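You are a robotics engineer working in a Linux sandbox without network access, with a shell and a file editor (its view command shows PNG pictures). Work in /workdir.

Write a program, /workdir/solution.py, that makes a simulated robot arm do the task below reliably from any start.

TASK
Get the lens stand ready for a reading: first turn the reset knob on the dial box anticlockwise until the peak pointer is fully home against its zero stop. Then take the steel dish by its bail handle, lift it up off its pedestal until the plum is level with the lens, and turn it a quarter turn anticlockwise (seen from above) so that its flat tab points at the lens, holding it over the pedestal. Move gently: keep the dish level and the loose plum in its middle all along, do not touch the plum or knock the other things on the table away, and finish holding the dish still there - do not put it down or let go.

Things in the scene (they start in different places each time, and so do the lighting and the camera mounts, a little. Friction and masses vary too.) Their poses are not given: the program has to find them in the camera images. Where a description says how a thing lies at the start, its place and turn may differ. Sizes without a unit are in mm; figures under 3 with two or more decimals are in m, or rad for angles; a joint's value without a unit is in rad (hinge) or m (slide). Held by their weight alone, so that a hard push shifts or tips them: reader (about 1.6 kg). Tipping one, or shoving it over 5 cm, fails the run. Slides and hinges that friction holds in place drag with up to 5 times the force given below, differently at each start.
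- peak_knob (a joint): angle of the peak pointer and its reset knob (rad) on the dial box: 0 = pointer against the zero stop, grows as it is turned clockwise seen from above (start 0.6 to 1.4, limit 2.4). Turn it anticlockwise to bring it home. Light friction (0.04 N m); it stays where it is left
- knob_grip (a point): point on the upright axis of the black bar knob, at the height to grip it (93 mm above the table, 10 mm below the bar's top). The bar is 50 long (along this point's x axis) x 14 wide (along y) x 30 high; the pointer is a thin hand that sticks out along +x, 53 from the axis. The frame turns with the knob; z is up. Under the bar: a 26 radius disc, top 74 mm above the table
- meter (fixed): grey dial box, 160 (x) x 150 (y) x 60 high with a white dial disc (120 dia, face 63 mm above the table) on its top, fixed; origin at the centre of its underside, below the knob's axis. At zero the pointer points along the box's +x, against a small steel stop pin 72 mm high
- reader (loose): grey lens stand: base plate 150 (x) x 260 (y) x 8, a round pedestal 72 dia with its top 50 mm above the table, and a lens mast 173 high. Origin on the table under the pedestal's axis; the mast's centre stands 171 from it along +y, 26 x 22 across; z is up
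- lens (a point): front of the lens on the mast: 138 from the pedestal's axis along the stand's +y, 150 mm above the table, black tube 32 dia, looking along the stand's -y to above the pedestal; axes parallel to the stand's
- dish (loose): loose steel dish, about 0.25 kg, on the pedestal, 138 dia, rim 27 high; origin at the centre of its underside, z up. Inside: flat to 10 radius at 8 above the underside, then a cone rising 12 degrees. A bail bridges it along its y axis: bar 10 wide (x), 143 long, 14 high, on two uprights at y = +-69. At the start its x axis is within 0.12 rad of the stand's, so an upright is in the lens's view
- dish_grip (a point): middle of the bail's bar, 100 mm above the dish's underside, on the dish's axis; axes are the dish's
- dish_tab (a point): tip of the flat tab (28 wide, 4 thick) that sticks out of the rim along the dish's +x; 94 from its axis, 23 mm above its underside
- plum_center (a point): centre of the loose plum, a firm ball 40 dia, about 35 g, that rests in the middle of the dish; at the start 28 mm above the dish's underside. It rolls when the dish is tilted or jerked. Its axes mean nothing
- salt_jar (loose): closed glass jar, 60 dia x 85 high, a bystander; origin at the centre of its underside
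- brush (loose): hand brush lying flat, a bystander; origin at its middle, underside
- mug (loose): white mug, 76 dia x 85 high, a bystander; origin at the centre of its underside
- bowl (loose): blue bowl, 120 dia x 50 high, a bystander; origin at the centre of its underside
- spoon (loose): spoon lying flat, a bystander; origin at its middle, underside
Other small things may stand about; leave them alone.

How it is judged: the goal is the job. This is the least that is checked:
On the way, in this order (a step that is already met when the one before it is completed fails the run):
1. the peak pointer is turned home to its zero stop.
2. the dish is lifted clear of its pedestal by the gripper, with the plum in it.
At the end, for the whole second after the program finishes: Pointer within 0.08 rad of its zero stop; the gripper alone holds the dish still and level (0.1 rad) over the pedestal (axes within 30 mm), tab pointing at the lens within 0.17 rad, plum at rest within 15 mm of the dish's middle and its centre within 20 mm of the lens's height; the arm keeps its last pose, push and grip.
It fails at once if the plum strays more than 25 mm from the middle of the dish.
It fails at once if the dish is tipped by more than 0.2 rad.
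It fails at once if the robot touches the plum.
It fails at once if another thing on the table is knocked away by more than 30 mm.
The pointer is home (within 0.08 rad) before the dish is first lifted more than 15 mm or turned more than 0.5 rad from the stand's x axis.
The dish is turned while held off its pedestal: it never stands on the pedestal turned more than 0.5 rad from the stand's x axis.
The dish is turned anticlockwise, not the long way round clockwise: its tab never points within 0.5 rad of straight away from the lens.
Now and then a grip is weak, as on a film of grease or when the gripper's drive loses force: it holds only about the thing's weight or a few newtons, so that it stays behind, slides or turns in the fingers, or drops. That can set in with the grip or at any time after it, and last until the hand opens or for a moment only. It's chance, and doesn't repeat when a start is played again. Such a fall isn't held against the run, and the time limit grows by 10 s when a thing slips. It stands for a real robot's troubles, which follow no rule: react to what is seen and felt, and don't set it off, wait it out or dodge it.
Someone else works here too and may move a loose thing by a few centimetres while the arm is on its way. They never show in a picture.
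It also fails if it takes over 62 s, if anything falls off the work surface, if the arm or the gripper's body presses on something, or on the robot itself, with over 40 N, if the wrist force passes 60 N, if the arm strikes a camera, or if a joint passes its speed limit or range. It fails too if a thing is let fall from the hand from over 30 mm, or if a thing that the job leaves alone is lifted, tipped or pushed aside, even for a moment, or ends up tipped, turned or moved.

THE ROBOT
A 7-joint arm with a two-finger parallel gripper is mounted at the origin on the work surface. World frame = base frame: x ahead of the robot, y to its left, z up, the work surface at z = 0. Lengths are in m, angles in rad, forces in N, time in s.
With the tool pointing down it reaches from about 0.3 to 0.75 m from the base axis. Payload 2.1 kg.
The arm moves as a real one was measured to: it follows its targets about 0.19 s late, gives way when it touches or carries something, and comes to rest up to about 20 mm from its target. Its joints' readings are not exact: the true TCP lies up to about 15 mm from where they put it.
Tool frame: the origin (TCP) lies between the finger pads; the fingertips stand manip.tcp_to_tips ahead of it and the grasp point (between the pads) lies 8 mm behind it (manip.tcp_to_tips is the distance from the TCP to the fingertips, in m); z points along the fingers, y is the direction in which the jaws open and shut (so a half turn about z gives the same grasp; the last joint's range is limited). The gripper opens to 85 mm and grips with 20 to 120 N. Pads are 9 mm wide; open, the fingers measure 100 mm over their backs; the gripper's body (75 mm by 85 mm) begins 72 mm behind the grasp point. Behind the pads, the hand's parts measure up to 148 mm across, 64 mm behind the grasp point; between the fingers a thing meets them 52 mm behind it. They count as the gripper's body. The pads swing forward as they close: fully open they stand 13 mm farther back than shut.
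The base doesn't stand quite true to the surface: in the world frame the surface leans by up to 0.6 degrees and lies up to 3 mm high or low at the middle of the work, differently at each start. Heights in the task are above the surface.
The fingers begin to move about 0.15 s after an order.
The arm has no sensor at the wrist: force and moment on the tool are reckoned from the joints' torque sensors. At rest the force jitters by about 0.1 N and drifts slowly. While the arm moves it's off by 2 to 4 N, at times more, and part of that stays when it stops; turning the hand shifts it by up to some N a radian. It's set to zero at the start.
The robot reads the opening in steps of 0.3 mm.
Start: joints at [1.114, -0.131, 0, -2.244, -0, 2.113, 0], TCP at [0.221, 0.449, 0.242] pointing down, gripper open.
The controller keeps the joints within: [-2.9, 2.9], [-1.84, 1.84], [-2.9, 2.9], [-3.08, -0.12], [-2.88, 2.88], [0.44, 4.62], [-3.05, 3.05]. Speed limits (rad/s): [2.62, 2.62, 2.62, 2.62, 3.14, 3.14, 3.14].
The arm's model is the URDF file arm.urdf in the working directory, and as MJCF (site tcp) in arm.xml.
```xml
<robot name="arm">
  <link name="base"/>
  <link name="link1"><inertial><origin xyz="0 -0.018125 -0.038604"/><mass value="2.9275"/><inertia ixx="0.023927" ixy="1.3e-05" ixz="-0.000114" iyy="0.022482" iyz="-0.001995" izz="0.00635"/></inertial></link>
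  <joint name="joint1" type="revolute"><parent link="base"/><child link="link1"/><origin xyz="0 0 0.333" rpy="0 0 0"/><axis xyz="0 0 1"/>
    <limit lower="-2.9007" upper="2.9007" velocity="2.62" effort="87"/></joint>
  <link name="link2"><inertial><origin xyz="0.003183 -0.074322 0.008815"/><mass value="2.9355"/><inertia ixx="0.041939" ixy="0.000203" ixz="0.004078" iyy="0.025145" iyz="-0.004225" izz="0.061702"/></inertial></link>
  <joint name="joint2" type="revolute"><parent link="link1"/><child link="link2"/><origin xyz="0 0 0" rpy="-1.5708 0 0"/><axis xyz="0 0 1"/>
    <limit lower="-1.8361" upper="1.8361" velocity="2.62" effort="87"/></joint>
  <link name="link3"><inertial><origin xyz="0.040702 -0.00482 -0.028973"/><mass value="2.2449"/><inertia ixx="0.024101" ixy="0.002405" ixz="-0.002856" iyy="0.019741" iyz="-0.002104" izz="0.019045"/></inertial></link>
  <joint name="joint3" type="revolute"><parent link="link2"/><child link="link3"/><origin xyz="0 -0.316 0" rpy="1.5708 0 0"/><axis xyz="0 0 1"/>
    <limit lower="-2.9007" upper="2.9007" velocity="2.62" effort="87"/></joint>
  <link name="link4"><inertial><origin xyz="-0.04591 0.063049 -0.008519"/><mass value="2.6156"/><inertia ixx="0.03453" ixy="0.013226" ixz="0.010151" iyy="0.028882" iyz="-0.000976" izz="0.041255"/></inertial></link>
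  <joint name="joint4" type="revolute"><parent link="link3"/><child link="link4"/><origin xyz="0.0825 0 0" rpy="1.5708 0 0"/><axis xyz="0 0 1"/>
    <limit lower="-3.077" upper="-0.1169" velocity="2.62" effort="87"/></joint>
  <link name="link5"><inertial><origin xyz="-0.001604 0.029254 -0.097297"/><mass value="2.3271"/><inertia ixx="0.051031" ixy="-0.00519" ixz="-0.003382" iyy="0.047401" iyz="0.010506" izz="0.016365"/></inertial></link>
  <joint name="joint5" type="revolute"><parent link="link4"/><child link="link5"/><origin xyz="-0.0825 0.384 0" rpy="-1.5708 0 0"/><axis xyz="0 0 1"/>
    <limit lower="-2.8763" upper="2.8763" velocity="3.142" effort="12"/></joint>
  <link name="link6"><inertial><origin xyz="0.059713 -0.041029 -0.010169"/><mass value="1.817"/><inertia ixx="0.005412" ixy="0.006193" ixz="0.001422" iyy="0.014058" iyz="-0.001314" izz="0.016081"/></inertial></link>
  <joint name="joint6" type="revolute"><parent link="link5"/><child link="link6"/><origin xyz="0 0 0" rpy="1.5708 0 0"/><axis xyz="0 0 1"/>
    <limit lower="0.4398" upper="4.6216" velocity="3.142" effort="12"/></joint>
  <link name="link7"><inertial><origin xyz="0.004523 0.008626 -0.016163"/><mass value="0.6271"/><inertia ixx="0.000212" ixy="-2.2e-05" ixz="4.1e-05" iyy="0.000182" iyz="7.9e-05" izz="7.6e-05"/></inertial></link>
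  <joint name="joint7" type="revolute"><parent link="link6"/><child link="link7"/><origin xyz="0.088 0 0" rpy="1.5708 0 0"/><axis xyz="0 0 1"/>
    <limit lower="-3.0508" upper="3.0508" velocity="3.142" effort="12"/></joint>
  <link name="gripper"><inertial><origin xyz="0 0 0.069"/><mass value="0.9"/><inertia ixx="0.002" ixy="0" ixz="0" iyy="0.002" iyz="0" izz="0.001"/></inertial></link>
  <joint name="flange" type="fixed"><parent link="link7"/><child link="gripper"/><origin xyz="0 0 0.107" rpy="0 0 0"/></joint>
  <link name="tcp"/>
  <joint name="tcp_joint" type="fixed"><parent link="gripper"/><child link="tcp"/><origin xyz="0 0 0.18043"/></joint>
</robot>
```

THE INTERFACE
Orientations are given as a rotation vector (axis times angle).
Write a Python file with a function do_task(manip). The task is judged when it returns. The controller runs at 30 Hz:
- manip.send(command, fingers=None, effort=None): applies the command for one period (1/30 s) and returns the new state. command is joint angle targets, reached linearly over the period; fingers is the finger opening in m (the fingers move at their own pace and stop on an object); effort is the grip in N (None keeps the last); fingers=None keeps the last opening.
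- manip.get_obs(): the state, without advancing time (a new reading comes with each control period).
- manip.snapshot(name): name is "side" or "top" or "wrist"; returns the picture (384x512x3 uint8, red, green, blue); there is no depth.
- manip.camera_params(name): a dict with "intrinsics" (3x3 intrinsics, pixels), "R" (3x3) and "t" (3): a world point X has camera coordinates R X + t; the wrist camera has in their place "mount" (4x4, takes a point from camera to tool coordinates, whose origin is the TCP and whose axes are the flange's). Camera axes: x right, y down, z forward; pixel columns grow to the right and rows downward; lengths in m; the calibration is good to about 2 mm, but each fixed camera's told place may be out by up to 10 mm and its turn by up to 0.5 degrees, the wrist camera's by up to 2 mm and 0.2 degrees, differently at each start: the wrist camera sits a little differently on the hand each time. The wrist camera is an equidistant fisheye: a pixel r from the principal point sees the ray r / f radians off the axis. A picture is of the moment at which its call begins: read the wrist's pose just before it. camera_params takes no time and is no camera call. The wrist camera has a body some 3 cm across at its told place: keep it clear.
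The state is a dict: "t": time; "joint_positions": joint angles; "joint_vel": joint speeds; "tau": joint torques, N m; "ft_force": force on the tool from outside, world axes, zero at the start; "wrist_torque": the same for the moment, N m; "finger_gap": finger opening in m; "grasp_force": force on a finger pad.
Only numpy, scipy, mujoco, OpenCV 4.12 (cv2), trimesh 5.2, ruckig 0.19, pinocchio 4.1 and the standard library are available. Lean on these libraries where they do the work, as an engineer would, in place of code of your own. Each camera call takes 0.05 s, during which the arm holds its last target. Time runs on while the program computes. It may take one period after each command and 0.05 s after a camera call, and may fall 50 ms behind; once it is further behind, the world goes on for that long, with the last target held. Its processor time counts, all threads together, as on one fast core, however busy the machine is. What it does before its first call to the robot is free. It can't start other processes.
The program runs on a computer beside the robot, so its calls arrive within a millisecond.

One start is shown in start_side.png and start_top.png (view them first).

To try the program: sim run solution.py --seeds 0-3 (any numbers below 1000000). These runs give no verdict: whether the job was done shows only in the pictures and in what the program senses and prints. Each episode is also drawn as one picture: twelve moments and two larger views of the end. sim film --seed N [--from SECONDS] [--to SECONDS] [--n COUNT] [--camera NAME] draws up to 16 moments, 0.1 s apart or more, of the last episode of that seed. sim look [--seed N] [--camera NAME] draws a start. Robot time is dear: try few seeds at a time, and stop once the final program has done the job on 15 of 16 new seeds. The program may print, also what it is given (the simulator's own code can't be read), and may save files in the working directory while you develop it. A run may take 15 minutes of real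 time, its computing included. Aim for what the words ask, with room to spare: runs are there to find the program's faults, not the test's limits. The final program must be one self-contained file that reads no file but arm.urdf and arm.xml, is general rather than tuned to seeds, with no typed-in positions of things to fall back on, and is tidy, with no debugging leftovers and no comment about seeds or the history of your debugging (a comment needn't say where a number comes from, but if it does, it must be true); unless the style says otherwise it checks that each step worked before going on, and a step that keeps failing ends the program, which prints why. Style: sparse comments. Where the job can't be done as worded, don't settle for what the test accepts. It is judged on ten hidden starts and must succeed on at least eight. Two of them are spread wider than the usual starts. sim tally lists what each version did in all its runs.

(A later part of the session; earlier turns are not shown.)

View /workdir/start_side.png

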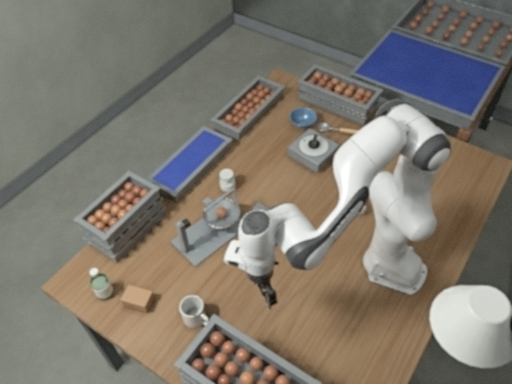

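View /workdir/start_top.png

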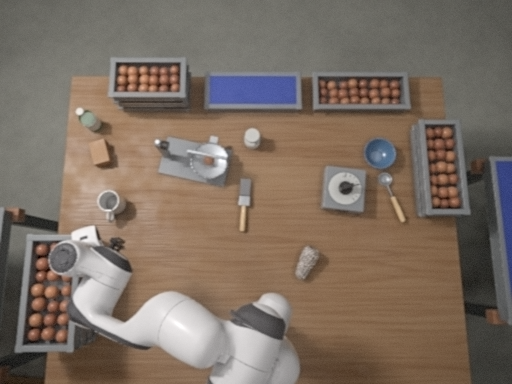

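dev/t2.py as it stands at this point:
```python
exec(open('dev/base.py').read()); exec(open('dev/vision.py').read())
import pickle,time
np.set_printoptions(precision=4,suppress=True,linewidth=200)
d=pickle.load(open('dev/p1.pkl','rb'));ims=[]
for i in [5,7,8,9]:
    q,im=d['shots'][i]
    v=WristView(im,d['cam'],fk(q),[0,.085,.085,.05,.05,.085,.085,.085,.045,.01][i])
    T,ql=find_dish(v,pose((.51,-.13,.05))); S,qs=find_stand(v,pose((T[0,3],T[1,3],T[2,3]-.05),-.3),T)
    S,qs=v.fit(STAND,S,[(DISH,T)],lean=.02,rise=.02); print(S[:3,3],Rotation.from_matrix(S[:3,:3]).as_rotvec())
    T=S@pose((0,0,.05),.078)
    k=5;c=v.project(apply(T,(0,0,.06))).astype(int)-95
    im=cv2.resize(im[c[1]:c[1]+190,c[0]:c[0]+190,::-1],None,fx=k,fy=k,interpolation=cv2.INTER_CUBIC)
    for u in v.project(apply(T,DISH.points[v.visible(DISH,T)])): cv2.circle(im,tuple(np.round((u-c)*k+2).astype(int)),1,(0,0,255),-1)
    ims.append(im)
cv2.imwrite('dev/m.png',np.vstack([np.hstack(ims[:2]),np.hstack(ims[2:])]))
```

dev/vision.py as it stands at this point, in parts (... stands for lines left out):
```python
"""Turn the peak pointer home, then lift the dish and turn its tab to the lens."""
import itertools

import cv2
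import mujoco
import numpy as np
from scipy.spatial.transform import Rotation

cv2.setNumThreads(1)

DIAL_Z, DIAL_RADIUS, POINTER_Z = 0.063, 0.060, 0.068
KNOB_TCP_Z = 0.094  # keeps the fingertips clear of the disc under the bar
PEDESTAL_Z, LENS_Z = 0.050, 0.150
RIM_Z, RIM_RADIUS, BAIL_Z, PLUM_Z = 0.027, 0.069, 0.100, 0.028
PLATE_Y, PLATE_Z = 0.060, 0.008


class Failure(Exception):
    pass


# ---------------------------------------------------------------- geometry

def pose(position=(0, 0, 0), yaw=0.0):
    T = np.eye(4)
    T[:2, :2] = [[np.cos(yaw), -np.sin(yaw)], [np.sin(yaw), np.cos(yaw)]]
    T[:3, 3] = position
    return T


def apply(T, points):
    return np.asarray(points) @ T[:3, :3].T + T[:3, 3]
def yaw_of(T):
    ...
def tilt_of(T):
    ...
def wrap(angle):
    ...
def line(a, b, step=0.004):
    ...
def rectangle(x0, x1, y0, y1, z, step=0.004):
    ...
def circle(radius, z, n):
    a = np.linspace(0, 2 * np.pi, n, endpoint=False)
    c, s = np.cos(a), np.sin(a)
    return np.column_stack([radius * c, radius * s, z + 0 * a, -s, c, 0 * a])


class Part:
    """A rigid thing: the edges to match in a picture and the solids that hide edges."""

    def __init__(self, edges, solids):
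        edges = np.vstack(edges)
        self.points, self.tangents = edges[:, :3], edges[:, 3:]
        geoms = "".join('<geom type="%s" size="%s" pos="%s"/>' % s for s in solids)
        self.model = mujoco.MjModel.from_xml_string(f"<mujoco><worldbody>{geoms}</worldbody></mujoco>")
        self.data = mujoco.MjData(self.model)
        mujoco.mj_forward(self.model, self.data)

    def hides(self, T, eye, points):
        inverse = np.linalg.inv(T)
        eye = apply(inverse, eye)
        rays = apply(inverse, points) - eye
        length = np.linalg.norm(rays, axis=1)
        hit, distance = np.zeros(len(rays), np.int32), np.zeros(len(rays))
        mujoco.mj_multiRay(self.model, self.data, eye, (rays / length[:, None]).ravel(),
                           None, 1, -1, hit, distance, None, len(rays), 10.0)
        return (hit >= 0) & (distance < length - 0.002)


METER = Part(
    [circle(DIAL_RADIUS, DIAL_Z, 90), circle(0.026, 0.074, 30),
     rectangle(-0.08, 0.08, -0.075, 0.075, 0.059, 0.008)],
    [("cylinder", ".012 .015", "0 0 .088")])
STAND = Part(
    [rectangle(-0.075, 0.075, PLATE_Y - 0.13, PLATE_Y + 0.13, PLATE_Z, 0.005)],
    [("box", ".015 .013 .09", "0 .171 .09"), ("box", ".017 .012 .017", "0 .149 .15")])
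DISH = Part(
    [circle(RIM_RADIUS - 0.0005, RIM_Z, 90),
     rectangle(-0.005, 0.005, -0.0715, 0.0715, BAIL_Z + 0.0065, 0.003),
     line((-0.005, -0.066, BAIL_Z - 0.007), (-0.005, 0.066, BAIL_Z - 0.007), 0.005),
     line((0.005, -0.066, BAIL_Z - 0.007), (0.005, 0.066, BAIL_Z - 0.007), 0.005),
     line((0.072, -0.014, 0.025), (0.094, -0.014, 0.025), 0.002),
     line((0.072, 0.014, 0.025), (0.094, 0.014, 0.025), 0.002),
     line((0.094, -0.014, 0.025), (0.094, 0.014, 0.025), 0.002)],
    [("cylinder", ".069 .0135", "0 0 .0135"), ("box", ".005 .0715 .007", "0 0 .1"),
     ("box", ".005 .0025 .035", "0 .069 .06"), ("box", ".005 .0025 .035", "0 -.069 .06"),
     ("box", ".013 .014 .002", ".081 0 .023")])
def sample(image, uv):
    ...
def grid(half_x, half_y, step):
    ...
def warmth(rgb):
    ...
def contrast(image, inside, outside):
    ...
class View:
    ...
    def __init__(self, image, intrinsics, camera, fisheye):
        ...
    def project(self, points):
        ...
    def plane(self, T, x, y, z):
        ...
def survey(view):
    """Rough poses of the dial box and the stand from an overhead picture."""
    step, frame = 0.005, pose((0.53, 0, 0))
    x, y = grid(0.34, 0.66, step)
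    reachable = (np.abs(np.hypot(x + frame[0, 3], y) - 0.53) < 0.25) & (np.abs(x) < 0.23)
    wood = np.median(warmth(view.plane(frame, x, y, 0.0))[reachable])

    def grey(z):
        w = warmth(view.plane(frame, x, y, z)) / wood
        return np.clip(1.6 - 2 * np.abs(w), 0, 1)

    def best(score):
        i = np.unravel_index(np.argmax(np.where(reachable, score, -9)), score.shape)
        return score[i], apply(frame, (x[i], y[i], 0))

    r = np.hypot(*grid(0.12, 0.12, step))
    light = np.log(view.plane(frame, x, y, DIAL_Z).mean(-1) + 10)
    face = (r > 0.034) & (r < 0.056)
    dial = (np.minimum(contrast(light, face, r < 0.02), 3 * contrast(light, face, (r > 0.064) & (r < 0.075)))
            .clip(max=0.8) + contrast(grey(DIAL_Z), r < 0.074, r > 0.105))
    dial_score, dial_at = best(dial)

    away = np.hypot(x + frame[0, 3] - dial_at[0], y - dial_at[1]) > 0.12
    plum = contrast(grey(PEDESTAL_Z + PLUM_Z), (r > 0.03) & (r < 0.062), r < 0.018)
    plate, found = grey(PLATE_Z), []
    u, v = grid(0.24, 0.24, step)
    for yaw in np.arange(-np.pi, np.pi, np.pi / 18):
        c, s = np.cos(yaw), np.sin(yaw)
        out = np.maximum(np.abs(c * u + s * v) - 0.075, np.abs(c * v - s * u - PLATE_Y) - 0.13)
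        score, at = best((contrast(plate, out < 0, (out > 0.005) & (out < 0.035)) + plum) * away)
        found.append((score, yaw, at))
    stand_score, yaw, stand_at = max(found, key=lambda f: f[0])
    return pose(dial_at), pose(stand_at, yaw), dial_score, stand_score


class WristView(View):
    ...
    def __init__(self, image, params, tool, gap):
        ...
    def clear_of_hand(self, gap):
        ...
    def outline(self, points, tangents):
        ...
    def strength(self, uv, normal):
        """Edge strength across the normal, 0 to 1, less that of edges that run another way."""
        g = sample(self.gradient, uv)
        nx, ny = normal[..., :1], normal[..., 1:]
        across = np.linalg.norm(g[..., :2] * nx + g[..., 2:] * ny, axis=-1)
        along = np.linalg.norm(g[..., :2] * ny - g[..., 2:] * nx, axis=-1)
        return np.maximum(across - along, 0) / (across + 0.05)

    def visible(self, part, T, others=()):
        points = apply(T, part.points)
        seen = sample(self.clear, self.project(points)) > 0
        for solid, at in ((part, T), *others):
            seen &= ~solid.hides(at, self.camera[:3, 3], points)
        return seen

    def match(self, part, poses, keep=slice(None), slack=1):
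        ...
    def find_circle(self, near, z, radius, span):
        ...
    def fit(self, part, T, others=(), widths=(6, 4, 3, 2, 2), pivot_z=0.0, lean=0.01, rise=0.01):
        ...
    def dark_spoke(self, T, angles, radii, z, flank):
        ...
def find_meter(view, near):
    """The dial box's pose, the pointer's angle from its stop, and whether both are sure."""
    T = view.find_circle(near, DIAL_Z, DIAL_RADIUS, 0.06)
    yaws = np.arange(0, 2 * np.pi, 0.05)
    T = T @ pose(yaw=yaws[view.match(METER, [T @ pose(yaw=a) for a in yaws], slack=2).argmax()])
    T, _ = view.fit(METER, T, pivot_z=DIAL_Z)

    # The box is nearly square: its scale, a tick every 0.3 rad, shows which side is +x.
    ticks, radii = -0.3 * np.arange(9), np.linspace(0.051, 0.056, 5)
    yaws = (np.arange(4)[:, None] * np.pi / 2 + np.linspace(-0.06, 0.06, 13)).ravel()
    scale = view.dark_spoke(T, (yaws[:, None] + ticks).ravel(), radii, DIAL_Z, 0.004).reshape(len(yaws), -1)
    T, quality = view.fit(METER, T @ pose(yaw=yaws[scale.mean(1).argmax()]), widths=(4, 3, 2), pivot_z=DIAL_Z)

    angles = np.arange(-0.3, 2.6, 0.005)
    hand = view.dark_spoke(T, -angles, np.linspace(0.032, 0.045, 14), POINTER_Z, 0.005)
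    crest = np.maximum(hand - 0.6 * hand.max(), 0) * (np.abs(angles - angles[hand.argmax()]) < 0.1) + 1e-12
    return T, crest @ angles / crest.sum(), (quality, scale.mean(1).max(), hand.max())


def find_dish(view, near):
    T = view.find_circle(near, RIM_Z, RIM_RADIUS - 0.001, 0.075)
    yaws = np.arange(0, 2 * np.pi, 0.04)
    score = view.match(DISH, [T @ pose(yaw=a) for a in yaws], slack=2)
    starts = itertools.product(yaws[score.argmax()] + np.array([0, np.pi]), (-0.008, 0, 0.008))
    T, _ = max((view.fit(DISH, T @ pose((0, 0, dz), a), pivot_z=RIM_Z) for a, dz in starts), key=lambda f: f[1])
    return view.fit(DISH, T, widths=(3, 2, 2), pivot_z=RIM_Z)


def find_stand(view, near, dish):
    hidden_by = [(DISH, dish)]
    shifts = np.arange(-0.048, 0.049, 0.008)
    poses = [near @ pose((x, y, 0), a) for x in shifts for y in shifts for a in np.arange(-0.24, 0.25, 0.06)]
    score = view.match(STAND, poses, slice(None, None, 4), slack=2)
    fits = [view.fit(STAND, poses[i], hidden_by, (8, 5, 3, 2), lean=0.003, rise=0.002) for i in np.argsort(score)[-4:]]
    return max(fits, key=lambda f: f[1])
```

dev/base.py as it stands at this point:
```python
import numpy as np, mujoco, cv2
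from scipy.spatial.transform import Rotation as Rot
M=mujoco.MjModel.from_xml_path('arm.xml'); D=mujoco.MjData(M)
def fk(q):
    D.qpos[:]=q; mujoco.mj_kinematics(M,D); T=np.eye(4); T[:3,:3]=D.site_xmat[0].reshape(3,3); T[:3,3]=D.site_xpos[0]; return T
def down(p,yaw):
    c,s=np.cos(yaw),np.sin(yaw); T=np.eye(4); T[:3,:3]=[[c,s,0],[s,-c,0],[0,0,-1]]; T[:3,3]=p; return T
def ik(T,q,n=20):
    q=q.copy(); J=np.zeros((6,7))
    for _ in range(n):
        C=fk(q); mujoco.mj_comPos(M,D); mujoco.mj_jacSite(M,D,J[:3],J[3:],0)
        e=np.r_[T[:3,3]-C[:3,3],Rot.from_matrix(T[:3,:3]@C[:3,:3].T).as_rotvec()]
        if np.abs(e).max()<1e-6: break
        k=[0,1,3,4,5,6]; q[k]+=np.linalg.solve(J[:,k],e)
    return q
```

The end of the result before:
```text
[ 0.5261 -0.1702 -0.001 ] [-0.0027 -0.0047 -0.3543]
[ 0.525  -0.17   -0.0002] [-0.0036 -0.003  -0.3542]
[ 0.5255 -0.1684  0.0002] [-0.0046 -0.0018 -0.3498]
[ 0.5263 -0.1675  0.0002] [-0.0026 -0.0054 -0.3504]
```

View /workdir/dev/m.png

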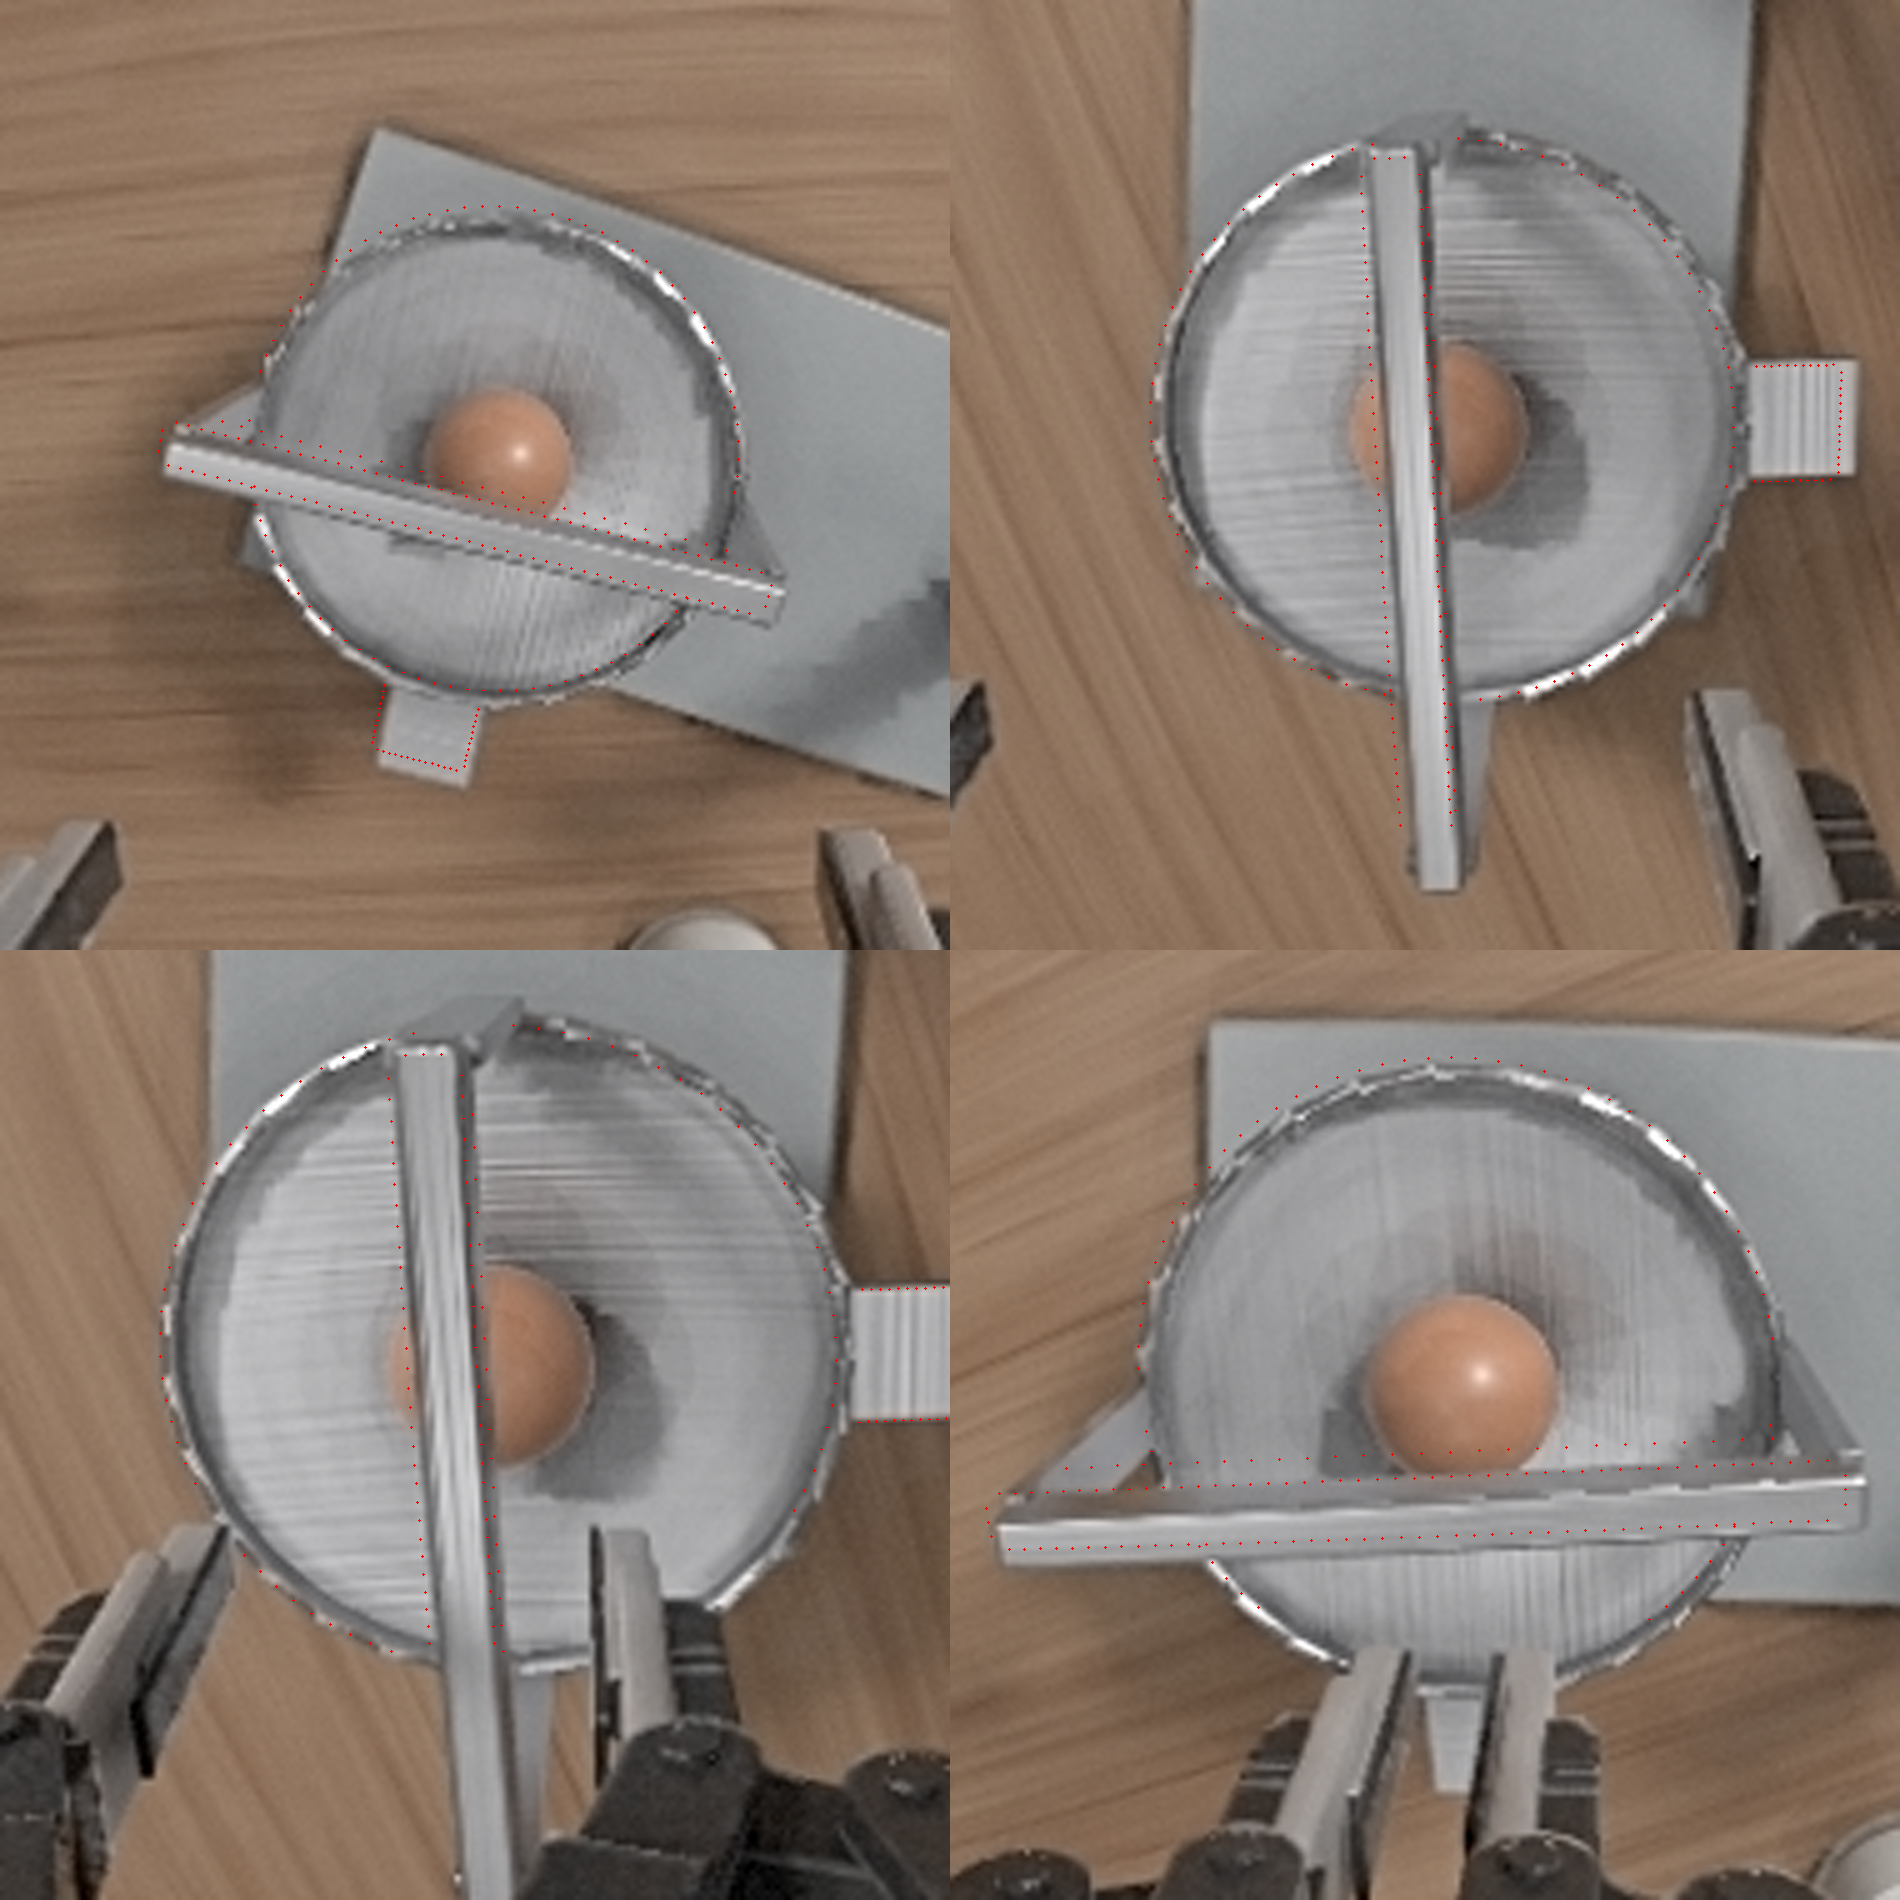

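```bash
cd /workdir; python - <<'E'
s=open('dev/vision.py').read()
s=s[:s.index('def find_dish')]
s=s.replace('import numpy as np\n','import numpy as np\nimport ruckig\n').replace('import itertools\n','import itertools\nfrom collections import deque\n')
s=s.replace('''PLATE_Y, PLATE_Z = 0.060, 0.008
''','''PLATE_Y, PLATE_Z = 0.060, 0.008
BAIL_TCP_Z = BAIL_Z - 0.010
TRAVEL_Z = 0.26
LOOK_REACH = 0.68

# Speed, acceleration and jerk limits as (linear, turning).
TRAVEL = ((0.45, 1.3), (0.9, 3.0), (5.0, 15.0))
APPROACH = ((0.15, 1.2), (0.4, 3.0), (2.5, 15.0))
GENTLE = ((0.05, 0.7), (0.08, 0.9), (0.3, 3.0))
RESCUE = ((0.15, 1.9), (0.6, 7.0), (5.0, 50.0))
CREEP = ((0.02, 0.25), (0.1, 2.0), (1.0, 20.0))
''')
s=s.replace("    return pose(dial_at), pose(stand_at, yaw), dial_score, stand_score",'''    return (pose(dial_at) if dial_score > 1.0 else None), (pose(stand_at, yaw) if stand_score > 0.8 else None)''')
s=s.replace('''"""The dial box's pose, the pointer's angle from its stop, and whether both are sure."""''','''"""The dial box's pose and the pointer's angle from its stop, or None."""''')
s=s.replace("    return T, crest @ angles / crest.sum(), (quality, scale.mean(1).max(), hand.max())",'''    if quality < 0.45 or scale.mean(1).max() < 0.15 or hand.max() < 0.25:
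        return None
    return T, crest @ angles / crest.sum()''')
s+='''def find_stand(view, near, dish):
    shifts, yaws = np.arange(-0.04, 0.041, 0.008), np.arange(-0.3, 0.31, 0.06)
    poses = [near @ pose((x, y, 0), a) for x in shifts for y in shifts for a in yaws]
    score = view.match(STAND, poses, slice(None, None, 4), slack=2)
    fits = [view.fit(STAND, poses[i], [(DISH, dish)], (8, 5, 3, 2)) for i in np.argsort(score)[-4:]]
    return max(fits, key=lambda f: f[1])


def refine_dish(view, T):
    """The bail shows several parallel edges, so the fit is started from each side of them."""
    starts = [T @ pose((x, 0, 0), a) for x in (0, -0.002, 0.002) for a in (0, -0.03, 0.03)]
    fits = [view.fit(DISH, s, (), (4, 3, 2, 2), RIM_Z, lean=0.002, rise=0.002) for s in starts]
    return max(fits, key=lambda f: f[1])


def find_reader(view, near):
    """The poses of the stand and of the dish resting on it, or None."""
    lift = pose((0, 0, PEDESTAL_Z))
    dish = view.find_circle(near @ lift, RIM_Z, RIM_RADIUS - 0.001, 0.075)
    stand, stand_quality = find_stand(view, dish @ np.linalg.inv(lift), dish)
    dish = view.find_circle(stand @ lift, RIM_Z, RIM_RADIUS - 0.001, 0.05)
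    yaws = np.arange(0, 2 * np.pi, 0.04)
    yaw = yaws[view.match(DISH, [dish @ pose(yaw=a) for a in yaws], slack=2).argmax()]
    dish, quality = max((refine_dish(view, dish @ pose(yaw=a)) for a in (yaw, yaw + np.pi)), key=lambda f: f[1])
    return (stand, dish) if min(stand_quality, quality) > 0.4 else None


def find_plum(view, dish):
    """The plum's place in the dish's frame, or None."""
    step = 0.001
    x, y = grid(0.055, 0.055, step)
    warm = warmth(view.plane(dish, x, y, PLUM_Z))
    mask = (warm > 0.6 * np.percentile(warm[np.hypot(x, y) < 0.04], 96)) & (warm > 0.08) & (np.hypot(x, y) < 0.055)
    mask = cv2.morphologyEx(mask.astype(np.uint8), cv2.MORPH_OPEN, np.ones((3, 3), np.uint8)) > 0
    if mask.sum() < 200:
        return None
    centre, _ = cv2.minEnclosingCircle(np.column_stack([x[mask], y[mask]]).astype(np.float32) / step)
    return np.array(centre) * step


# ------------------------------------------------------------------ motion

class Arm:
    """Moves the downward-pointing hand through places (x, y, z, yaw)."""

    PERIOD, LAG = 1 / 30, 0.19
    STICTION = np.array([0.008, 0.004, 0.007, 0.012, 0.010, 0.020, 0.013])
    DRIVEN = [0, 1, 3, 4, 5, 6]
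    DOWN = np.diag([1.0, -1.0, -1.0, 1.0])

    def __init__(self, manip):
        self.manip = manip
        self.model = mujoco.MjModel.from_xml_path("arm.xml")
        self.data = mujoco.MjData(self.model)
        self.obs = manip.get_obs()
        self.joints = np.array(self.obs["joint_positions"])
        self.place, self.speed, self.acceleration = self.place_of(self.tool()), np.zeros(4), np.zeros(4)
        self.history = deque([np.r_[self.obs["t"], self.joints]], maxlen=15)
        self.trim, self.push = np.zeros(7), np.zeros(7)
        self.stiff = True
        self.fingers = self.effort = None
        self.plan(self.place, TRAVEL)

    def forward(self, joints):
        self.data.qpos[:] = joints
        mujoco.mj_kinematics(self.model, self.data)
        T = pose(self.data.site_xpos[0])
        T[:3, :3] = self.data.site_xmat[0].reshape(3, 3)
        return T

    def inverse(self, place):
        goal, joints, J = pose(place[:3], place[3]) @ self.DOWN, self.joints.copy(), np.zeros((6, 7))
        for _ in range(8):
            T = self.forward(joints)
            error = np.r_[goal[:3, 3] - T[:3, 3], Rotation.from_matrix(goal[:3, :3] @ T[:3, :3].T).as_rotvec()]
            if np.abs(error).max() < 1e-5:
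                break
            mujoco.mj_comPos(self.model, self.data)
            mujoco.mj_jacSite(self.model, self.data, J[:3], J[3:], 0)
            joints[self.DRIVEN] += np.linalg.solve(J[:, self.DRIVEN], error)
        low, high = self.model.jnt_range.T
        if np.abs(joints - self.joints).max() > 0.5 or np.any((joints < low + 0.05) | (joints > high - 0.05)):
            raise Failure(f"{np.round(place, 3)} is out of the arm's reach")
        return joints

    def tool(self):
        return self.forward(self.obs["joint_positions"])

    @staticmethod
    def place_of(T):
        return np.r_[T[:3, 3], yaw_of(T)]

    def plan(self, goal, limits):
        request = ruckig.InputParameter(4)
        request.current_position, request.target_position = list(self.place), list(goal)
        request.current_velocity, request.current_acceleration = list(self.speed), list(self.acceleration)
        request.max_velocity, request.max_acceleration, request.max_jerk = ([a, a, a, b] for a, b in limits)
        request.synchronization = ruckig.Synchronization.Phase
        self.path = ruckig.Trajectory(4)
        ruckig.Ruckig(4).calculate(request, self.path)
        self.clock = 0.0

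    def step(self):
        """One period along the path, with the joints' friction and sag trimmed out."""
        self.clock += self.PERIOD
        self.place, self.speed, self.acceleration = map(np.array, self.path.at_time(self.clock))
        joints, now = self.inverse(self.place), self.obs["t"]
        past = np.array(self.history)
        due = np.array([np.interp(now - self.LAG, past[:, 0], column) for column in past[:, 1:].T])
        error = np.clip(due - self.obs["joint_positions"], -0.02, 0.02)
        change = 3.0 * self.PERIOD * (error - np.clip(error, -0.0005, 0.0005)) * self.stiff
        trim = np.clip(self.trim + change, -0.05, 0.05)
        self.push = np.clip(self.push + 4 * (joints - self.joints + trim - self.trim), -self.STICTION, self.STICTION)
        self.joints, self.trim = joints, trim
        self.obs = self.manip.send(joints + trim + self.push, fingers=self.fingers, effort=self.effort)
        self.history.append(np.r_[self.obs["t"], joints])

    @property
    def under_way(self):
        return self.clock < self.path.duration

    def wait(self, seconds):
        for _ in range(round(seconds / self.PERIOD)):
            self.step()

    def settled(self, tolerance):
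        near = np.linalg.norm(self.tool()[:3, 3] - self.place[:3]) < tolerance
        return near and np.abs(self.obs["joint_vel"]).max() < 15 * tolerance

    def move(self, goal, limits, tolerance=None):
        self.plan(goal, limits)
        while self.under_way:
            self.step()
        for _ in range(30):
            if tolerance is None or self.settled(tolerance):
                break
            self.step()

    def rise(self, z):
        if self.place[2] < z:
            self.move(np.r_[self.place[:2], z, self.place[3]], APPROACH)

    def close_on(self, width):
        """Close slowly over the last millimetres; True if a thing of that width is held."""
        self.effort = 80
        for self.fingers in np.r_[np.linspace(self.obs["finger_gap"], width + 0.01, 10),
                                  np.linspace(width + 0.01, width - 0.004, 16), np.zeros(8)]:
            self.step()
        return abs(self.obs["finger_gap"] - width) < 0.004

    def open(self, gap):
        for self.fingers in np.r_[self.obs["finger_gap"] + np.linspace(0, 0.008, 8), np.full(10, gap)]:
            self.step()
        self.stiff = True

    def look(self):
        self.obs = self.manip.get_obs()
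        tool = self.tool()
        return WristView(self.manip.snapshot("wrist"), self.manip.camera_params("wrist"), tool, self.obs["finger_gap"])

    def overhead(self):
        params = self.manip.camera_params("top")
        to_camera = pose(params["t"])
        to_camera[:3, :3] = params["R"]
        return View(self.manip.snapshot("top"), params["intrinsics"], np.linalg.inv(to_camera), False)


def hand_yaw(position, yaw, turn, period):
    """The yaw, give or take `period`, that keeps the last joint most central during a turn."""
    middle = np.arctan2(position[1], position[0]) - turn / 2
    return yaw + period * round((middle - yaw) / period)


# -------------------------------------------------------------------- task

def report(arm, text):
    print(f"{arm.obs['t']:5.1f} s  {text}")


def view_meter(arm, meter, yaw):
    """Bring the camera over the dial and read it."""
    camera = apply(pose(yaw=yaw) @ Arm.DOWN, arm.manip.camera_params("wrist")["mount"][:3, 3])
    at = meter[:2, 3] - camera[:2]
    at *= min(1, LOOK_REACH / np.linalg.norm(at))
    for z in (TRAVEL_Z - 0.03, TRAVEL_Z + 0.02, TRAVEL_Z + 0.06):
        arm.move(np.r_[at, z, yaw], TRAVEL, 0.005)
        found = find_meter(arm.look(), meter)
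        if found:
            return found
    raise Failure("the wrist camera cannot make out the dial")


def turn_knob(arm, meter, angle):
    yaw = hand_yaw(meter[:3, 3], yaw_of(meter) - angle, angle, np.pi)
    arm.fingers = 0.05
    arm.move(np.r_[apply(meter, (0, 0, 0.2)), yaw], TRAVEL)
    arm.move(np.r_[apply(meter, (0, 0, KNOB_TCP_Z + 0.04)), yaw], APPROACH, 0.003)
    closer, quality = arm.look().fit(METER, meter, pivot_z=DIAL_Z)
    grip = apply(closer if quality > 0.45 else meter, (0, 0, KNOB_TCP_Z))
    arm.move(np.r_[grip, yaw], APPROACH, 0.0012)

    arm.stiff = False
    if arm.close_on(0.014):
        arm.move(np.r_[grip, yaw + max(0, angle - 0.12)], APPROACH)
        arm.plan(np.r_[grip, yaw + angle + 0.2], CREEP)
        free = arm.obs["wrist_torque"][2]
        while arm.under_way and free - arm.obs["wrist_torque"][2] < 0.4:
            arm.step()
        arm.move(arm.place, APPROACH)
    else:
        report(arm, "the fingers missed the knob")
    arm.open(0.05)
    arm.rise(0.2)


def reset_pointer(arm, meter):
    meter, angle = view_meter(arm, meter, np.arctan2(meter[1, 3], meter[0, 3]) - 0.5)
    report(arm, f"pointer at {angle:.3f} rad")
    for _ in range(3):
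        turn_knob(arm, meter, angle)
        meter, angle = view_meter(arm, meter, arm.place[3])
        report(arm, f"pointer at {angle:.3f} rad")
        if angle < 0.04:
            return
    raise Failure("the pointer will not go home")


def bail_place(dish, stand, height=0.0):
    """The hand's place on the bail, with the camera over the dish's +y side."""
    to_go = np.pi / 2 - wrap(yaw_of(dish) - yaw_of(stand))
    yaw = hand_yaw(dish[:3, 3], yaw_of(dish) - np.pi / 2, to_go, 2 * np.pi)
    return np.r_[apply(dish, (0, 0, BAIL_TCP_Z + height)), yaw]


def view_reader(arm, stand, dish):
    arm.fingers = 0.07
    for z in (TRAVEL_Z, TRAVEL_Z + 0.04, TRAVEL_Z + 0.08):
        place = bail_place(dish, stand)
        place[2] = z
        arm.move(place, TRAVEL, 0.005)
        found = find_reader(arm.look(), stand)
        if found:
            return found
    raise Failure("the wrist camera cannot make out the dish on its stand")


def reach_bail(arm, stand, dish):
    """Come down in stages, looking again at each, until the open fingers straddle the bail."""
    heights = [0.04, 0.0]
    for _ in range(7):
        arm.move(bail_place(dish, stand, heights[0]), APPROACH, 0.003 if heights[0] else 0.0012)
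        view, before = arm.look(), bail_place(dish, stand)
        dish, quality = refine_dish(view, dish)
        stand, stand_quality = view.fit(STAND, stand, [(DISH, dish)], lean=0.002, rise=0.002)
        if min(quality, stand_quality) < 0.45 or np.abs(bail_place(dish, stand) - before)[:3].max() > 0.006:
            report(arm, "the dish is not where it was seen")
            arm.rise(0.2)
            stand, dish = view_reader(arm, stand, dish)
            heights = [0.04, 0.0]
        elif heights[0]:
            heights.pop(0)
        elif np.linalg.norm(bail_place(dish, stand)[:2] - view.tool[:2, 3]) < 0.002:
            return stand, dish
    raise Failure("the fingers cannot be brought round the bail")


class Hold:
    """Follows the dish in the hand with the wrist camera."""

    def __init__(self, arm, dish):
        self.arm = arm
        self.view = arm.look()
        self.dish, _ = refine_dish(self.view, dish)
        self.in_hand = self.gripped = np.linalg.inv(self.view.tool) @ self.dish
        self.doubts = 0

    def advance(self):
        self.arm.wait(0.1)
        self.view = view = self.arm.look()
        self.dish, self.quality = view.fit(DISH, view.tool @ self.in_hand, (), (5, 3, 2), BAIL_Z, 0.005, 0.01)
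        self.in_hand = np.linalg.inv(view.tool) @ self.dish
        self.shift = np.linalg.norm(self.in_hand[:3, 3] - self.gripped[:3, 3])
        self.doubts = self.doubts + 1 if self.shift > 0.004 or self.quality < 0.35 else 0

    @property
    def dropped(self):
        return self.arm.obs["finger_gap"] < 0.005

    @property
    def slipped(self):
        return self.dropped or self.doubts >= 2

    def place_for(self, position, yaw):
        """The hand's place that puts the dish at that position and yaw."""
        turn = wrap(yaw - yaw_of(self.dish))
        offset = apply(pose(yaw=turn), self.view.tool[:3, 3] - self.dish[:3, 3])
        hand = yaw_of(self.view.tool) + turn
        return np.r_[position + offset, self.arm.place[3] + wrap(hand - self.arm.place[3])]

    def carry(self, position, yaw):
        self.arm.plan(self.place_for(position, yaw), GENTLE)
        while self.arm.under_way and not self.slipped:
            self.advance()
        return not self.slipped

    def steady(self):
        """Wait for the plum to come to rest; False if the dish slips meanwhile."""
        places = deque(maxlen=7)
        for _ in range(40):
            self.advance()
            if self.slipped:
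                return False
            self.plum = find_plum(self.view, self.view.tool @ self.gripped)
            if self.plum is None:
                raise Failure("the plum is not in the dish")
            places.append(self.plum)
            if len(places) == places.maxlen and np.ptp(places, axis=0).max() < 0.001:
                break
        return True

    def put_back(self, stand, rest):
        arm = self.arm
        if not self.dropped:
            arm.move(self.place_for(rest[:3, 3], yaw_of(rest)), RESCUE, 0.003)
        else:
            arm.move(arm.place, RESCUE)
        arm.open(0.07)
        arm.rise(0.2)


def present_dish(arm, stand):
    dish = stand @ pose((0, 0, PEDESTAL_Z))
    for _ in range(4):
        stand, dish = reach_bail(arm, *view_reader(arm, stand, dish))
        arm.stiff = False
        if not arm.close_on(0.010):
            report(arm, "the fingers missed the bail")
            arm.open(0.07)
            arm.rise(0.2)
            continue
        hold = Hold(arm, dish)
        arm.stiff = True
        goal = apply(stand, (0, 0, LENS_Z - PLUM_Z))
        if hold.carry(goal, yaw_of(dish)) and hold.carry(goal, yaw_of(stand) + np.pi / 2) and hold.steady():
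            stand, quality = hold.view.fit(STAND, stand, [(DISH, hold.dish)], lean=0.002, rise=0.002)
            held = np.linalg.inv(stand) @ hold.dish
            report(arm, f"held {np.round(held[:3, 3], 4)} yaw {yaw_of(held):.3f} tilt {tilt_of(held):.3f} plum {hold.plum} {quality:.2f}")
            return
        report(arm, "the dish slipped; gripping it afresh")
        hold.put_back(stand, dish)
    raise Failure("the dish keeps slipping")


def do_task(manip):
    arm = Arm(manip)
    try:
        meter, stand = survey(arm.overhead())
        if meter is None or stand is None:
            raise Failure("the overhead camera does not show both the dial box and the stand")
        reset_pointer(arm, meter)
        arm.rise(TRAVEL_Z - 0.03)
        present_dish(arm, stand)
    except Failure as reason:
        report(arm, f"stopped: {reason}")
'''
open('solution.py','w').write(s)
E
cat > dev/mk.py <<'E'
import sys
tail='''

import pickle, hashlib
_do=do_task
_adv=Hold.advance
_H=[]
def _a(self):
    _adv(self); _H.append((self.arm.obs['t'],self.quality,self.shift,self.in_hand.copy(),self.dish.copy(),self.view.tool.copy(),find_plum(self.view,self.view.tool@self.gripped)))
Hold.advance=_a
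class Rec:
    def __init__(s,m): s.m=m; s.log=[]; s.shots=[]; s.tcp_to_tips=m.tcp_to_tips
    def get_obs(s): return s.m.get_obs()
    def camera_params(s,n): return s.m.camera_params(n)
    def send(s,q,fingers=None,effort=None):
        #HOOK
        o=s.m.send(q,fingers=fingers,effort=effort); s.log.append((q,fingers,o,_A[0].place.copy(),_A[0].joints.copy())); return o
    def snapshot(s,n):
        o=s.m.get_obs(); im=s.m.snapshot(n); s.shots.append((n,o,im)); return im
_A=[]
_i=Arm.__init__
def _init(self,m): _A.append(self); _i(self,m)
Arm.__init__=_init
def do_task(m):
    r=Rec(m)
    try: _do(r)
    finally:
        name='%d'%(abs(m.camera_params('top')['t'][0])*1e7%1e5)
        for _ in range(7):
            if _H: _A[0].wait(0.1); r.snapshot('wrist')
        pickle.dump(dict(log=r.log,shots=r.shots,hold=_H,cam=m.camera_params('wrist'),top=m.camera_params('top')),open('dev/rec/%s.pkl'%name,'wb')); print('rec',name)
'''
if len(sys.argv)>1: tail=tail.replace('#HOOK',sys.argv[1])
open('dev/run.py','w').write(open('solution.py').read()+tail)
E
mkdir -p dev/rec; cat > dev/t3.py <<'E'
import sys; sys.path.insert(0,'.')
from solution import *
import pickle,time
exec(open('dev/base.py').read())
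np.set_printoptions(precision=4,suppress=True,linewidth=200)
d=pickle.load(open('dev/p1.pkl','rb'))
for i in range(5,10):
    q,im=d['shots'][i]
    v=WristView(im,d['cam'],fk(q),[0,.085,.085,.05,.05,.085,.085,.085,.045,.01][i]);t=time.time()
    S,T=find_reader(v,pose((.51,-.13,0),-.3));print(time.time()-t,(np.linalg.inv(S)@T)[:3,3],Rotation.from_matrix(T[:3,:3]).as_rotvec(),v.match(DISH,[T],v.visible(DISH,T)),find_plum(v,T))
E
python dev/t3.py
```

```text
0.1391594409942627 [ 0.0033 -0.0004  0.0499] [-0.0009 -0.0016 -0.2438] [0.5862] [-0.0026  0.0037]
0.13443470001220703 [0.0006 0.0032 0.0507] [-0.0009 -0.0008 -0.2933] [0.6262] [-0.0009 -0.001 ]
0.13300299644470215 [0.0023 0.0027 0.0503] [-0.0011 -0.002  -0.285 ] [0.6338] [-0.0023 -0.001 ]
0.12389588356018066 [0.0004 0.0021 0.053 ] [-0.0013 -0.0013 -0.2771] [0.6257] [ 0.0001 -0.0001]
Traceback (most recent call last):
  File "/workdir/dev/t3.py", line 10, in <module>
    S,T=find_reader(v,pose((.51,-.13,0),-.3));print(time.time()-t,(np.linalg.inv(S)@T)[:3,3],Rotation.from_matrix(T[:3,:3]).as_rotvec(),v.match(DISH,[T],v.visible(DISH,T)),find_plum(v,T))
    ^^^
TypeError: cannot unpack non-iterable NoneType object
```

```bash
cd /workdir; python - <<'E'
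s=open('solution.py').read()
a=s.index("        across = np.linalg.norm(g"); b=s.index("    def visible")
s=s[:a]+'''        across = np.abs(g[..., :2] * nx + g[..., 2:] * ny)
        along = np.abs(g[..., :2] * ny - g[..., 2:] * nx)
        return (np.maximum(across - along, 0) / (across + 0.05)) @ np.float32([0.6, 0.8])

'''+s[b:]
open('solution.py','w').write(s)
E
cat >> dev/t3.py <<'E'
E
sed -i 's/> 0.4 else None/> 0.3 else None/' solution.py; python dev/t3.py
```

```text
0.16143560409545898 [0.0032 0.0007 0.0505] [-0.0011 -0.0021 -0.2508] [0.492] [-0.0027  0.003 ]
0.14487314224243164 [0.0008 0.0019 0.0519] [-0.0008 -0.0009 -0.2718] [0.5871] [-0.001   0.0008]
0.11275005340576172 [0.001 0.001 0.053] [-0.0014 -0.0014 -0.2529] [0.5811] [-0.0007  0.002 ]
0.10937786102294922 [0.0009 0.0021 0.0541] [-0.0014 -0.0013 -0.2654] [0.5757] [0.003  0.0006]
Traceback (most recent call last):
  File "/workdir/dev/t3.py", line 10, in <module>
    S,T=find_reader(v,pose((.51,-.13,0),-.3));print(time.time()-t,(np.linalg.inv(S)@T)[:3,3],Rotation.from_matrix(T[:3,:3]).as_rotvec(),v.match(DISH,[T],v.visible(DISH,T)),find_plum(v,T))
    ^^^
TypeError: cannot unpack non-iterable NoneType object
```

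```bash
cd /workdir; cat > dev/t4.py <<'E'
import sys; sys.path.insert(0,'.')
from solution import *
import pickle,time
exec(open('dev/base.py').read())
np.set_printoptions(precision=4,suppress=True,linewidth=200)
d=pickle.load(open('dev/p1.pkl','rb'));rows=[[],[]]
for i in [6,7,8,9]:
    q,im=d['shots'][i]
    v=WristView(im,d['cam'],fk(q),[0,.085,.085,.05,.05,.085,.085,.085,.045,.01][i]);t=time.time()
    T=pose((.529,-.168,.05),-.28);S,_=find_stand(v,pose((.526,-.168,0),-.35),T);S,_=v.fit(STAND,S,[(DISH,T)],lean=.02,rise=.02)
    T=S@pose((.003,.002,.05),.09)
    x,y=grid(.1,.08,.0003)
    for k,z in enumerate([.027,.107]):
        im=v.plane(T,x,y,z).astype('u1')[...,::-1].copy(); c=np.array(im.shape[1::-1])//2
        if k==0: 
            for a in np.arange(0,6.28,.1): cv2.circle(im,tuple(np.round(c+230*np.array([np.cos(a),np.sin(a)])).astype(int)),1,(0,0,255),-1)
            cv2.rectangle(im,(c[0]-47,c[1]+240),(c[0]+47,c[1]+313),(0,0,255))
        else: cv2.rectangle(im,(c[0]-238,c[1]-17),(c[0]+238,c[1]+17),(0,0,255))
        rows[k].append(im if k==0 else im[200:470])
cv2.imwrite('dev/m.png',np.vstack([np.hstack(r) for r in rows]))
E
python dev/t4.py
```

View /workdir/dev/m.png

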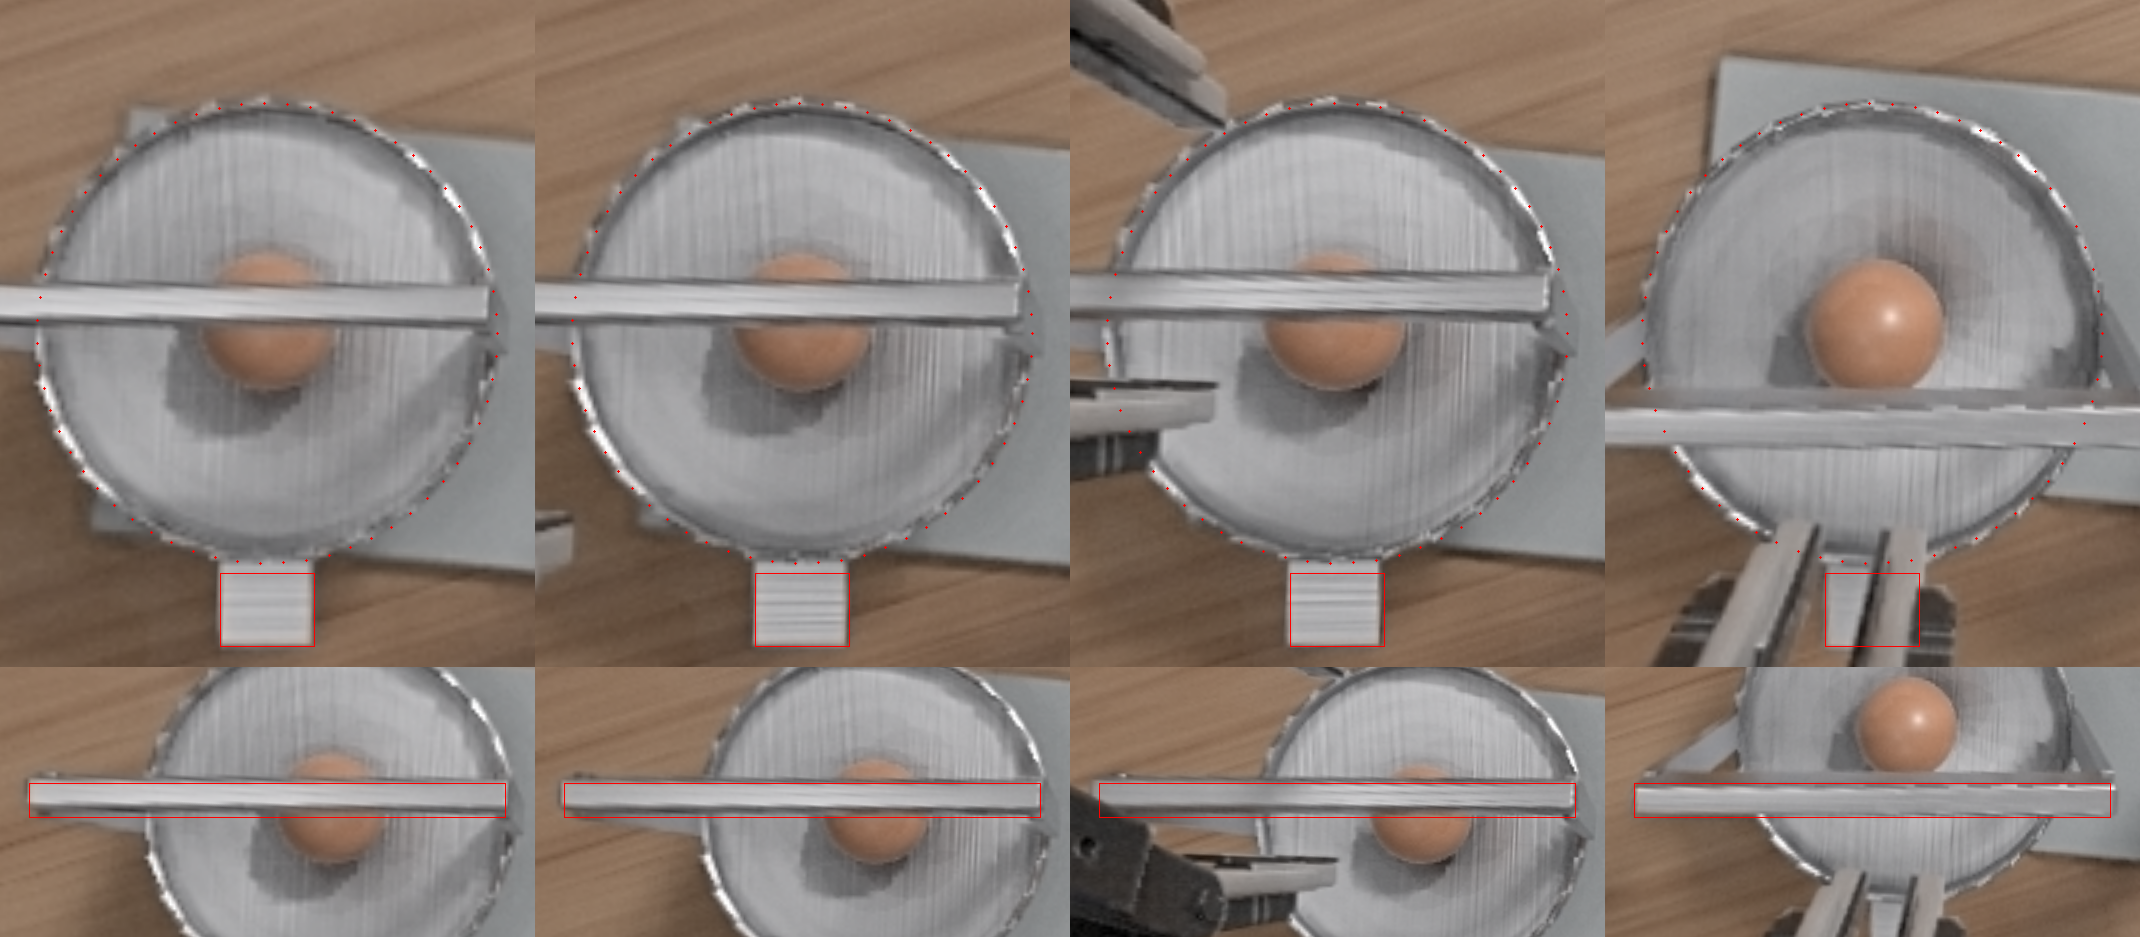

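```bash
cd /workdir; sed -i 's/circle(RIM_RADIUS - 0.0005, RIM_Z, 90)/circle(RIM_RADIUS + 0.001, RIM_Z, 90)/; s/rectangle(-0.005, 0.005, -0.0715, 0.0715, BAIL_Z + 0.0065, 0.003)/rectangle(-0.0045, 0.0045, -0.0715, 0.0715, BAIL_Z + 0.007, 0.003)/; s/RIM_RADIUS - 0.001/RIM_RADIUS/; s/BAIL_Z - 0.007/BAIL_Z - 0.006/g' solution.py; python dev/t3.py; python dev/mk.py; sim run dev/run.py --seeds 0
```

```text
0.10974955558776855 [0.0023 0.002  0.0509] [-0.001  -0.0021 -0.2643] [0.5001] [-0.0021  0.0015]
0.11138534545898438 [0.0011 0.0017 0.0512] [-0.0009 -0.0009 -0.2673] [0.5916] [-0.0013  0.001 ]
0.10826826095581055 [0.0013 0.0015 0.0518] [-0.0012 -0.0016 -0.2622] [0.5991] [-0.0012  0.0012]
0.10308051109313965 [0.0013 0.0013 0.0526] [-0.0014 -0.0019 -0.2613] [0.5949] [-0.0008  0.001 ]
seed 0: ran (54.48 s, 0.43 s of it while the program computed)
  peaks (forces smoothed over 0.04 s; joint_speed as a share of its limit): {'wrist_N': 12.71, 'joint_speed': 0.44}
  printed:
      2.8 s  pointer at 1.036 rad
     14.9 s  pointer at 0.006 rad
     24.2 s  the dish slipped; gripping it afresh
     36.6 s  the dish slipped; gripping it afresh
     52.0 s  stopped: the fingers cannot be brought round the bail
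    rec 57884
seed 0 drawn, picture: /workdir/pics/film_3_0.png
1 run
Traceback (most recent call last):
  File "/workdir/dev/t3.py", line 10, in <module>
    S,T=find_reader(v,pose((.51,-.13,0),-.3));print(time.time()-t,(np.linalg.inv(S)@T)[:3,3],Rotation.from_matrix(T[:3,:3]).as_rotvec(),v.match(DISH,[T],v.visible(DISH,T)),find_plum(v,T))
    ^^^
TypeError: cannot unpack non-iterable NoneType object
```

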